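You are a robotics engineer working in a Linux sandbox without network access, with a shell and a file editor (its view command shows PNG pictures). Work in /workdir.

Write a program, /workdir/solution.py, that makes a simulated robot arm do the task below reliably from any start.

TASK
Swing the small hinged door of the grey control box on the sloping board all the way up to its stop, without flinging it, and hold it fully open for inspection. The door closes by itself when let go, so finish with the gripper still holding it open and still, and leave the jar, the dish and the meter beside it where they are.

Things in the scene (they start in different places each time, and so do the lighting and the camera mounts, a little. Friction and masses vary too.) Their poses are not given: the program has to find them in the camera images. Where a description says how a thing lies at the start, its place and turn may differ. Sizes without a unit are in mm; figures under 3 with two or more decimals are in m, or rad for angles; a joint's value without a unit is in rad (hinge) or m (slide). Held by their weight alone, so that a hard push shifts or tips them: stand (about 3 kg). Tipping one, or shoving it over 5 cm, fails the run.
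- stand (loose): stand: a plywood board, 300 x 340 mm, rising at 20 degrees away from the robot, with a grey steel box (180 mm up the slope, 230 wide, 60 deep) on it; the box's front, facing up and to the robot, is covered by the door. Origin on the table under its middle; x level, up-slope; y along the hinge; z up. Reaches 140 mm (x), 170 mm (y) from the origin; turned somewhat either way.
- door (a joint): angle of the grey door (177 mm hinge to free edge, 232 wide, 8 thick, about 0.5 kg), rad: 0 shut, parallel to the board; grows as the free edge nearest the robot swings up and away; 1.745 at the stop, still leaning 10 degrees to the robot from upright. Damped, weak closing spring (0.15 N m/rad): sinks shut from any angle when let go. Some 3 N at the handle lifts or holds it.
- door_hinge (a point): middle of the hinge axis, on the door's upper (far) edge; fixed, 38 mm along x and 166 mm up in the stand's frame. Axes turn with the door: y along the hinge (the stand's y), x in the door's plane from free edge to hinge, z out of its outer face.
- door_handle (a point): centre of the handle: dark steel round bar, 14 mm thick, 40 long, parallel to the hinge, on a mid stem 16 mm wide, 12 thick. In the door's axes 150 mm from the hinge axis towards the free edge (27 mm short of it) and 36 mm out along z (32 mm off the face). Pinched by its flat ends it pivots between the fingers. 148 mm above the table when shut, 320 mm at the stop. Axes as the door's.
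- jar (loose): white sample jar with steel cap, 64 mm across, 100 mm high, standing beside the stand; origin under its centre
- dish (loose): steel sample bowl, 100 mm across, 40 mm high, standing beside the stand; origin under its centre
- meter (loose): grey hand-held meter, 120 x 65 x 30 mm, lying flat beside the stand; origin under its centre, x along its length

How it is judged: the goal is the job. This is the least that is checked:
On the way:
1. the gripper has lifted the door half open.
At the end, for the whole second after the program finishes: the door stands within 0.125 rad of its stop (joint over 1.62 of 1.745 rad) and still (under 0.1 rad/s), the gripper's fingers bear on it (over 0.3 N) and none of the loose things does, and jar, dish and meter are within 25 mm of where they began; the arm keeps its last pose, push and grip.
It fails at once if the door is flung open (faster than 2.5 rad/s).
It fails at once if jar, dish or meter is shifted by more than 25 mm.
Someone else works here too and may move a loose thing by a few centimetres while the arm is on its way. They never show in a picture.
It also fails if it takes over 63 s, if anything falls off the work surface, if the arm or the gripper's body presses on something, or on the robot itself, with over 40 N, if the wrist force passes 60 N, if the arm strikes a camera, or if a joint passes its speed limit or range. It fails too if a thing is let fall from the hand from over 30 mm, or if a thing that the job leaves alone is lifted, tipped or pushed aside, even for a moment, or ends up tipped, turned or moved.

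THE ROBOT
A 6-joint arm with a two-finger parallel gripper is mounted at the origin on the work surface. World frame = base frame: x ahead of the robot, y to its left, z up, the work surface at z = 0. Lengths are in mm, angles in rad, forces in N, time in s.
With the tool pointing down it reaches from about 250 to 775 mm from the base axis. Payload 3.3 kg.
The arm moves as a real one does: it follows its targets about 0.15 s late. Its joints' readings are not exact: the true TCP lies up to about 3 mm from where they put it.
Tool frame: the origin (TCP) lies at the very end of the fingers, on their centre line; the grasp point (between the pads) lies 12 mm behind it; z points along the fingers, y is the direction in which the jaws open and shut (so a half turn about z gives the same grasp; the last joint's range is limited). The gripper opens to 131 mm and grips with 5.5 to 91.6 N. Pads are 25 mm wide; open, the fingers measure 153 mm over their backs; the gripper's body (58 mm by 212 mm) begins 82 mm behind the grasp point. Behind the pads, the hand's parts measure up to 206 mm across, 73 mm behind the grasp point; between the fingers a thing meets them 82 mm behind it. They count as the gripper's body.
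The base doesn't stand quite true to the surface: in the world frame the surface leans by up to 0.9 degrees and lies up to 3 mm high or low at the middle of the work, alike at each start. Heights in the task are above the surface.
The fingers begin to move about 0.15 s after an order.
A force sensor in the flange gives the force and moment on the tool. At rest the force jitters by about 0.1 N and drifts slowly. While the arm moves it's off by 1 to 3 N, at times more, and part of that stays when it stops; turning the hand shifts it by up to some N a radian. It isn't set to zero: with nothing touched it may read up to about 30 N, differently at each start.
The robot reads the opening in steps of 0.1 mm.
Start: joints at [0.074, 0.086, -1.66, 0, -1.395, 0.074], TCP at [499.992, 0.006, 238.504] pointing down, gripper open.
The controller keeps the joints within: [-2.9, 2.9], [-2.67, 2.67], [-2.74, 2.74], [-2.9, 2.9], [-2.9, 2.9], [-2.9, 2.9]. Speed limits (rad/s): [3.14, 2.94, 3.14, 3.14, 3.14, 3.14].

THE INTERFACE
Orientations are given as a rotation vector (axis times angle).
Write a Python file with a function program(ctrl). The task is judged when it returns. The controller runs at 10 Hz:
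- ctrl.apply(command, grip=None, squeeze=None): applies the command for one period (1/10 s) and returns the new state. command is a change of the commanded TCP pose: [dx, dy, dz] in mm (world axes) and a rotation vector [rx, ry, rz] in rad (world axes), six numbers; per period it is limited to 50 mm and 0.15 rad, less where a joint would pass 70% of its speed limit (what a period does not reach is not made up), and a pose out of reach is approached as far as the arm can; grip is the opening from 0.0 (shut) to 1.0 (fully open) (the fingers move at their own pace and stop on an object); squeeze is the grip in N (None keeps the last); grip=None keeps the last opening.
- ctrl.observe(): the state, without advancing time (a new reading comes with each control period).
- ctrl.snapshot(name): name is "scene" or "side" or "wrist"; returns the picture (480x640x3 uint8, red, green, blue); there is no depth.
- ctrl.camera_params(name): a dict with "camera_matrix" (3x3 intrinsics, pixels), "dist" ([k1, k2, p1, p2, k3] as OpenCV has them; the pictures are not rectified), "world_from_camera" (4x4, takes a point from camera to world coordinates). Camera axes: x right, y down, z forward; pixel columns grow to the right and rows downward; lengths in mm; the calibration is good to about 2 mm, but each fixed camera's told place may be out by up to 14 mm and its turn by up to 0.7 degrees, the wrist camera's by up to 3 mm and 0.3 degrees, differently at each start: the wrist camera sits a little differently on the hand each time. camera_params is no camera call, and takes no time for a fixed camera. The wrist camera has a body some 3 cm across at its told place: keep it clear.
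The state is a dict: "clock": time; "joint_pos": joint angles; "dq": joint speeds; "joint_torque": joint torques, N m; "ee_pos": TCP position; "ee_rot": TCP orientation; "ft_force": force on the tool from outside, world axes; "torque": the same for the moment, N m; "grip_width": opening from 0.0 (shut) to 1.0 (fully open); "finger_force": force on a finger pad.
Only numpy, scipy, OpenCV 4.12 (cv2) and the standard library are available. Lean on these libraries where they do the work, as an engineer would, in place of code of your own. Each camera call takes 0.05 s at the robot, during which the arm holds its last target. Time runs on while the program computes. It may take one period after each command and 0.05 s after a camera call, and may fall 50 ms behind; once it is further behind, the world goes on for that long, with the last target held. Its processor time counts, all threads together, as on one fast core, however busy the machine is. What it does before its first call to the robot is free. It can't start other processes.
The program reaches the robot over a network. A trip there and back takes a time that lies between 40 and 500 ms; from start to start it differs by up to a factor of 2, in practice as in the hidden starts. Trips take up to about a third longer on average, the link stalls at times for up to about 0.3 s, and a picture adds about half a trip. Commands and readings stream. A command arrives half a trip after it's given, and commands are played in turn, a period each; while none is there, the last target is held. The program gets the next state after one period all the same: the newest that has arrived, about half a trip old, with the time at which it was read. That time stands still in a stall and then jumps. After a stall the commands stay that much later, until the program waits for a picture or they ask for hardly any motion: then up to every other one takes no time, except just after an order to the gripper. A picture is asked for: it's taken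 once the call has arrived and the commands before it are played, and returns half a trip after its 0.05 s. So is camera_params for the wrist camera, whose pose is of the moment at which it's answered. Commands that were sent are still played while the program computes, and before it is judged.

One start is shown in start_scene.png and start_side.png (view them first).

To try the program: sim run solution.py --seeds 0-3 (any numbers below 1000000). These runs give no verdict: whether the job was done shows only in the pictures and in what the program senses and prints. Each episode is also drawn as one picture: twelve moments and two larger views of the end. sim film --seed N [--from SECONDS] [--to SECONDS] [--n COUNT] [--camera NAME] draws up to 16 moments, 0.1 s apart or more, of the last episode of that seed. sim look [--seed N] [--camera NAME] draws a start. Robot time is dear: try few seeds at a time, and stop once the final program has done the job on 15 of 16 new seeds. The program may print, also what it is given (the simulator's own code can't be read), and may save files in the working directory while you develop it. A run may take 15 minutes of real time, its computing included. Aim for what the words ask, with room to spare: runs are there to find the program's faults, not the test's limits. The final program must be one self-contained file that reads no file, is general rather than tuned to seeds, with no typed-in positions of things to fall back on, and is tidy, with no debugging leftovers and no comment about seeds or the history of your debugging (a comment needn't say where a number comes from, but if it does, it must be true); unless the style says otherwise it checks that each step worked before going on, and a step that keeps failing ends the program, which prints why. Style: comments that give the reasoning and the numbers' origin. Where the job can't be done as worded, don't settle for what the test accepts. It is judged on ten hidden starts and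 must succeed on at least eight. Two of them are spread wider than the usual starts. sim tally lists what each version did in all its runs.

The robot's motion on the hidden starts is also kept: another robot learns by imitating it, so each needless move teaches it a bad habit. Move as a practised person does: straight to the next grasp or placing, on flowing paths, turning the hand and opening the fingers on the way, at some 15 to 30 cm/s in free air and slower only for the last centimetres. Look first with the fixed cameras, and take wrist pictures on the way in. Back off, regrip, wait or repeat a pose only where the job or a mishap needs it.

View /workdir/start_scene.png

View /workdir/start_side.png

```bash
cd /workdir; ls -la; sim --help; sim run --help; sim look --help; sim film --help; python3 -c "import numpy,scipy,cv2;print(numpy.__version__,scipy.__version__,cv2.__version__)"; nproc
```

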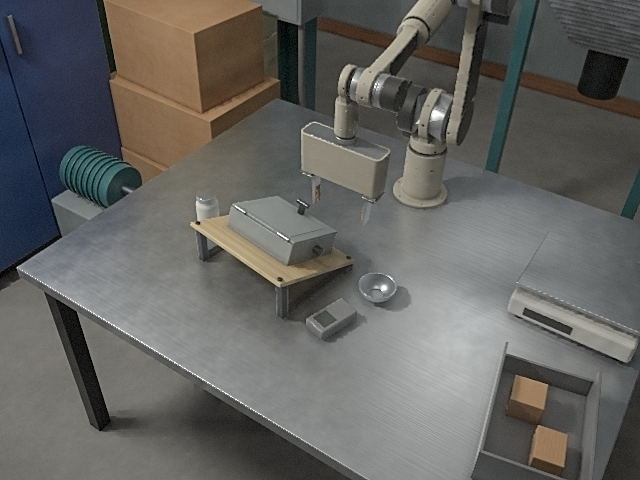

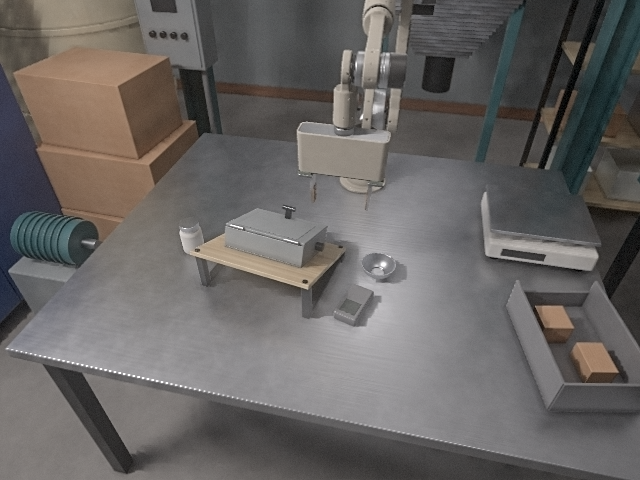

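```text
total 844
drwxr-xr-x  3 agent agent   4096 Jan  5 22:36 .
drwxr-xr-x 23 root  root    4096 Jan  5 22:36 ..
drwxr-xr-x  2 agent agent   4096 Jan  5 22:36 pics
-rw-r--r--  1 agent agent 435889 Jan  1  1970 start_scene.png
-rw-r--r--  1 agent agent 412324 Jan  1  1970 start_side.png
usage: sim [-h] {run,look,film,tally} ...

positional arguments:
  {run,look,film,tally}

options:
  -h, --help            show this help message and exit
usage: sim run [-h] [--seeds SEEDS] [--film] program

positional arguments:
  program

options:
  -h, --help     show this help message and exit
  --seeds SEEDS
  --film
usage: sim look [-h] [--seed SEED] [--camera CAMERA]

options:
  -h, --help       show this help message and exit
  --seed SEED
  --camera CAMERA
usage: sim film [-h] [--seed SEED] [--from START] [--to STOP] [--n N]
                [--camera CAMERA]

options:
  -h, --help       show this help message and exit
  --seed SEED
  --from START
  --to STOP
  --n N
  --camera CAMERA
2.3.5 1.16.1 4.12.0
4
```

```bash
cd /workdir; for s in 0 1 2; do sim look --seed $s; done; sim look --seed 0 --camera wrist; ls -la pics; sim tally
```

```text
picture: /workdir/pics/look_1.png
picture: /workdir/pics/look_2.png
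picture: /workdir/pics/look_3.png
picture: /workdir/pics/look_4.png
total 1648
drwxr-xr-x 2 agent agent   4096 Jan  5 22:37 .
drwxr-xr-x 3 agent agent   4096 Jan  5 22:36 ..
-rw-r--r-- 1 agent agent 431133 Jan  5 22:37 look_1.png
-rw-r--r-- 1 agent agent 445490 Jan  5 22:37 look_2.png
-rw-r--r-- 1 agent agent 429608 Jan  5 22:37 look_3.png
-rw-r--r-- 1 agent agent 366868 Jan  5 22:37 look_4.png
no runs yet
```

View /workdir/pics/look_1.png

View /workdir/pics/look_2.png

View /workdir/pics/look_3.png

View /workdir/pics/look_4.png

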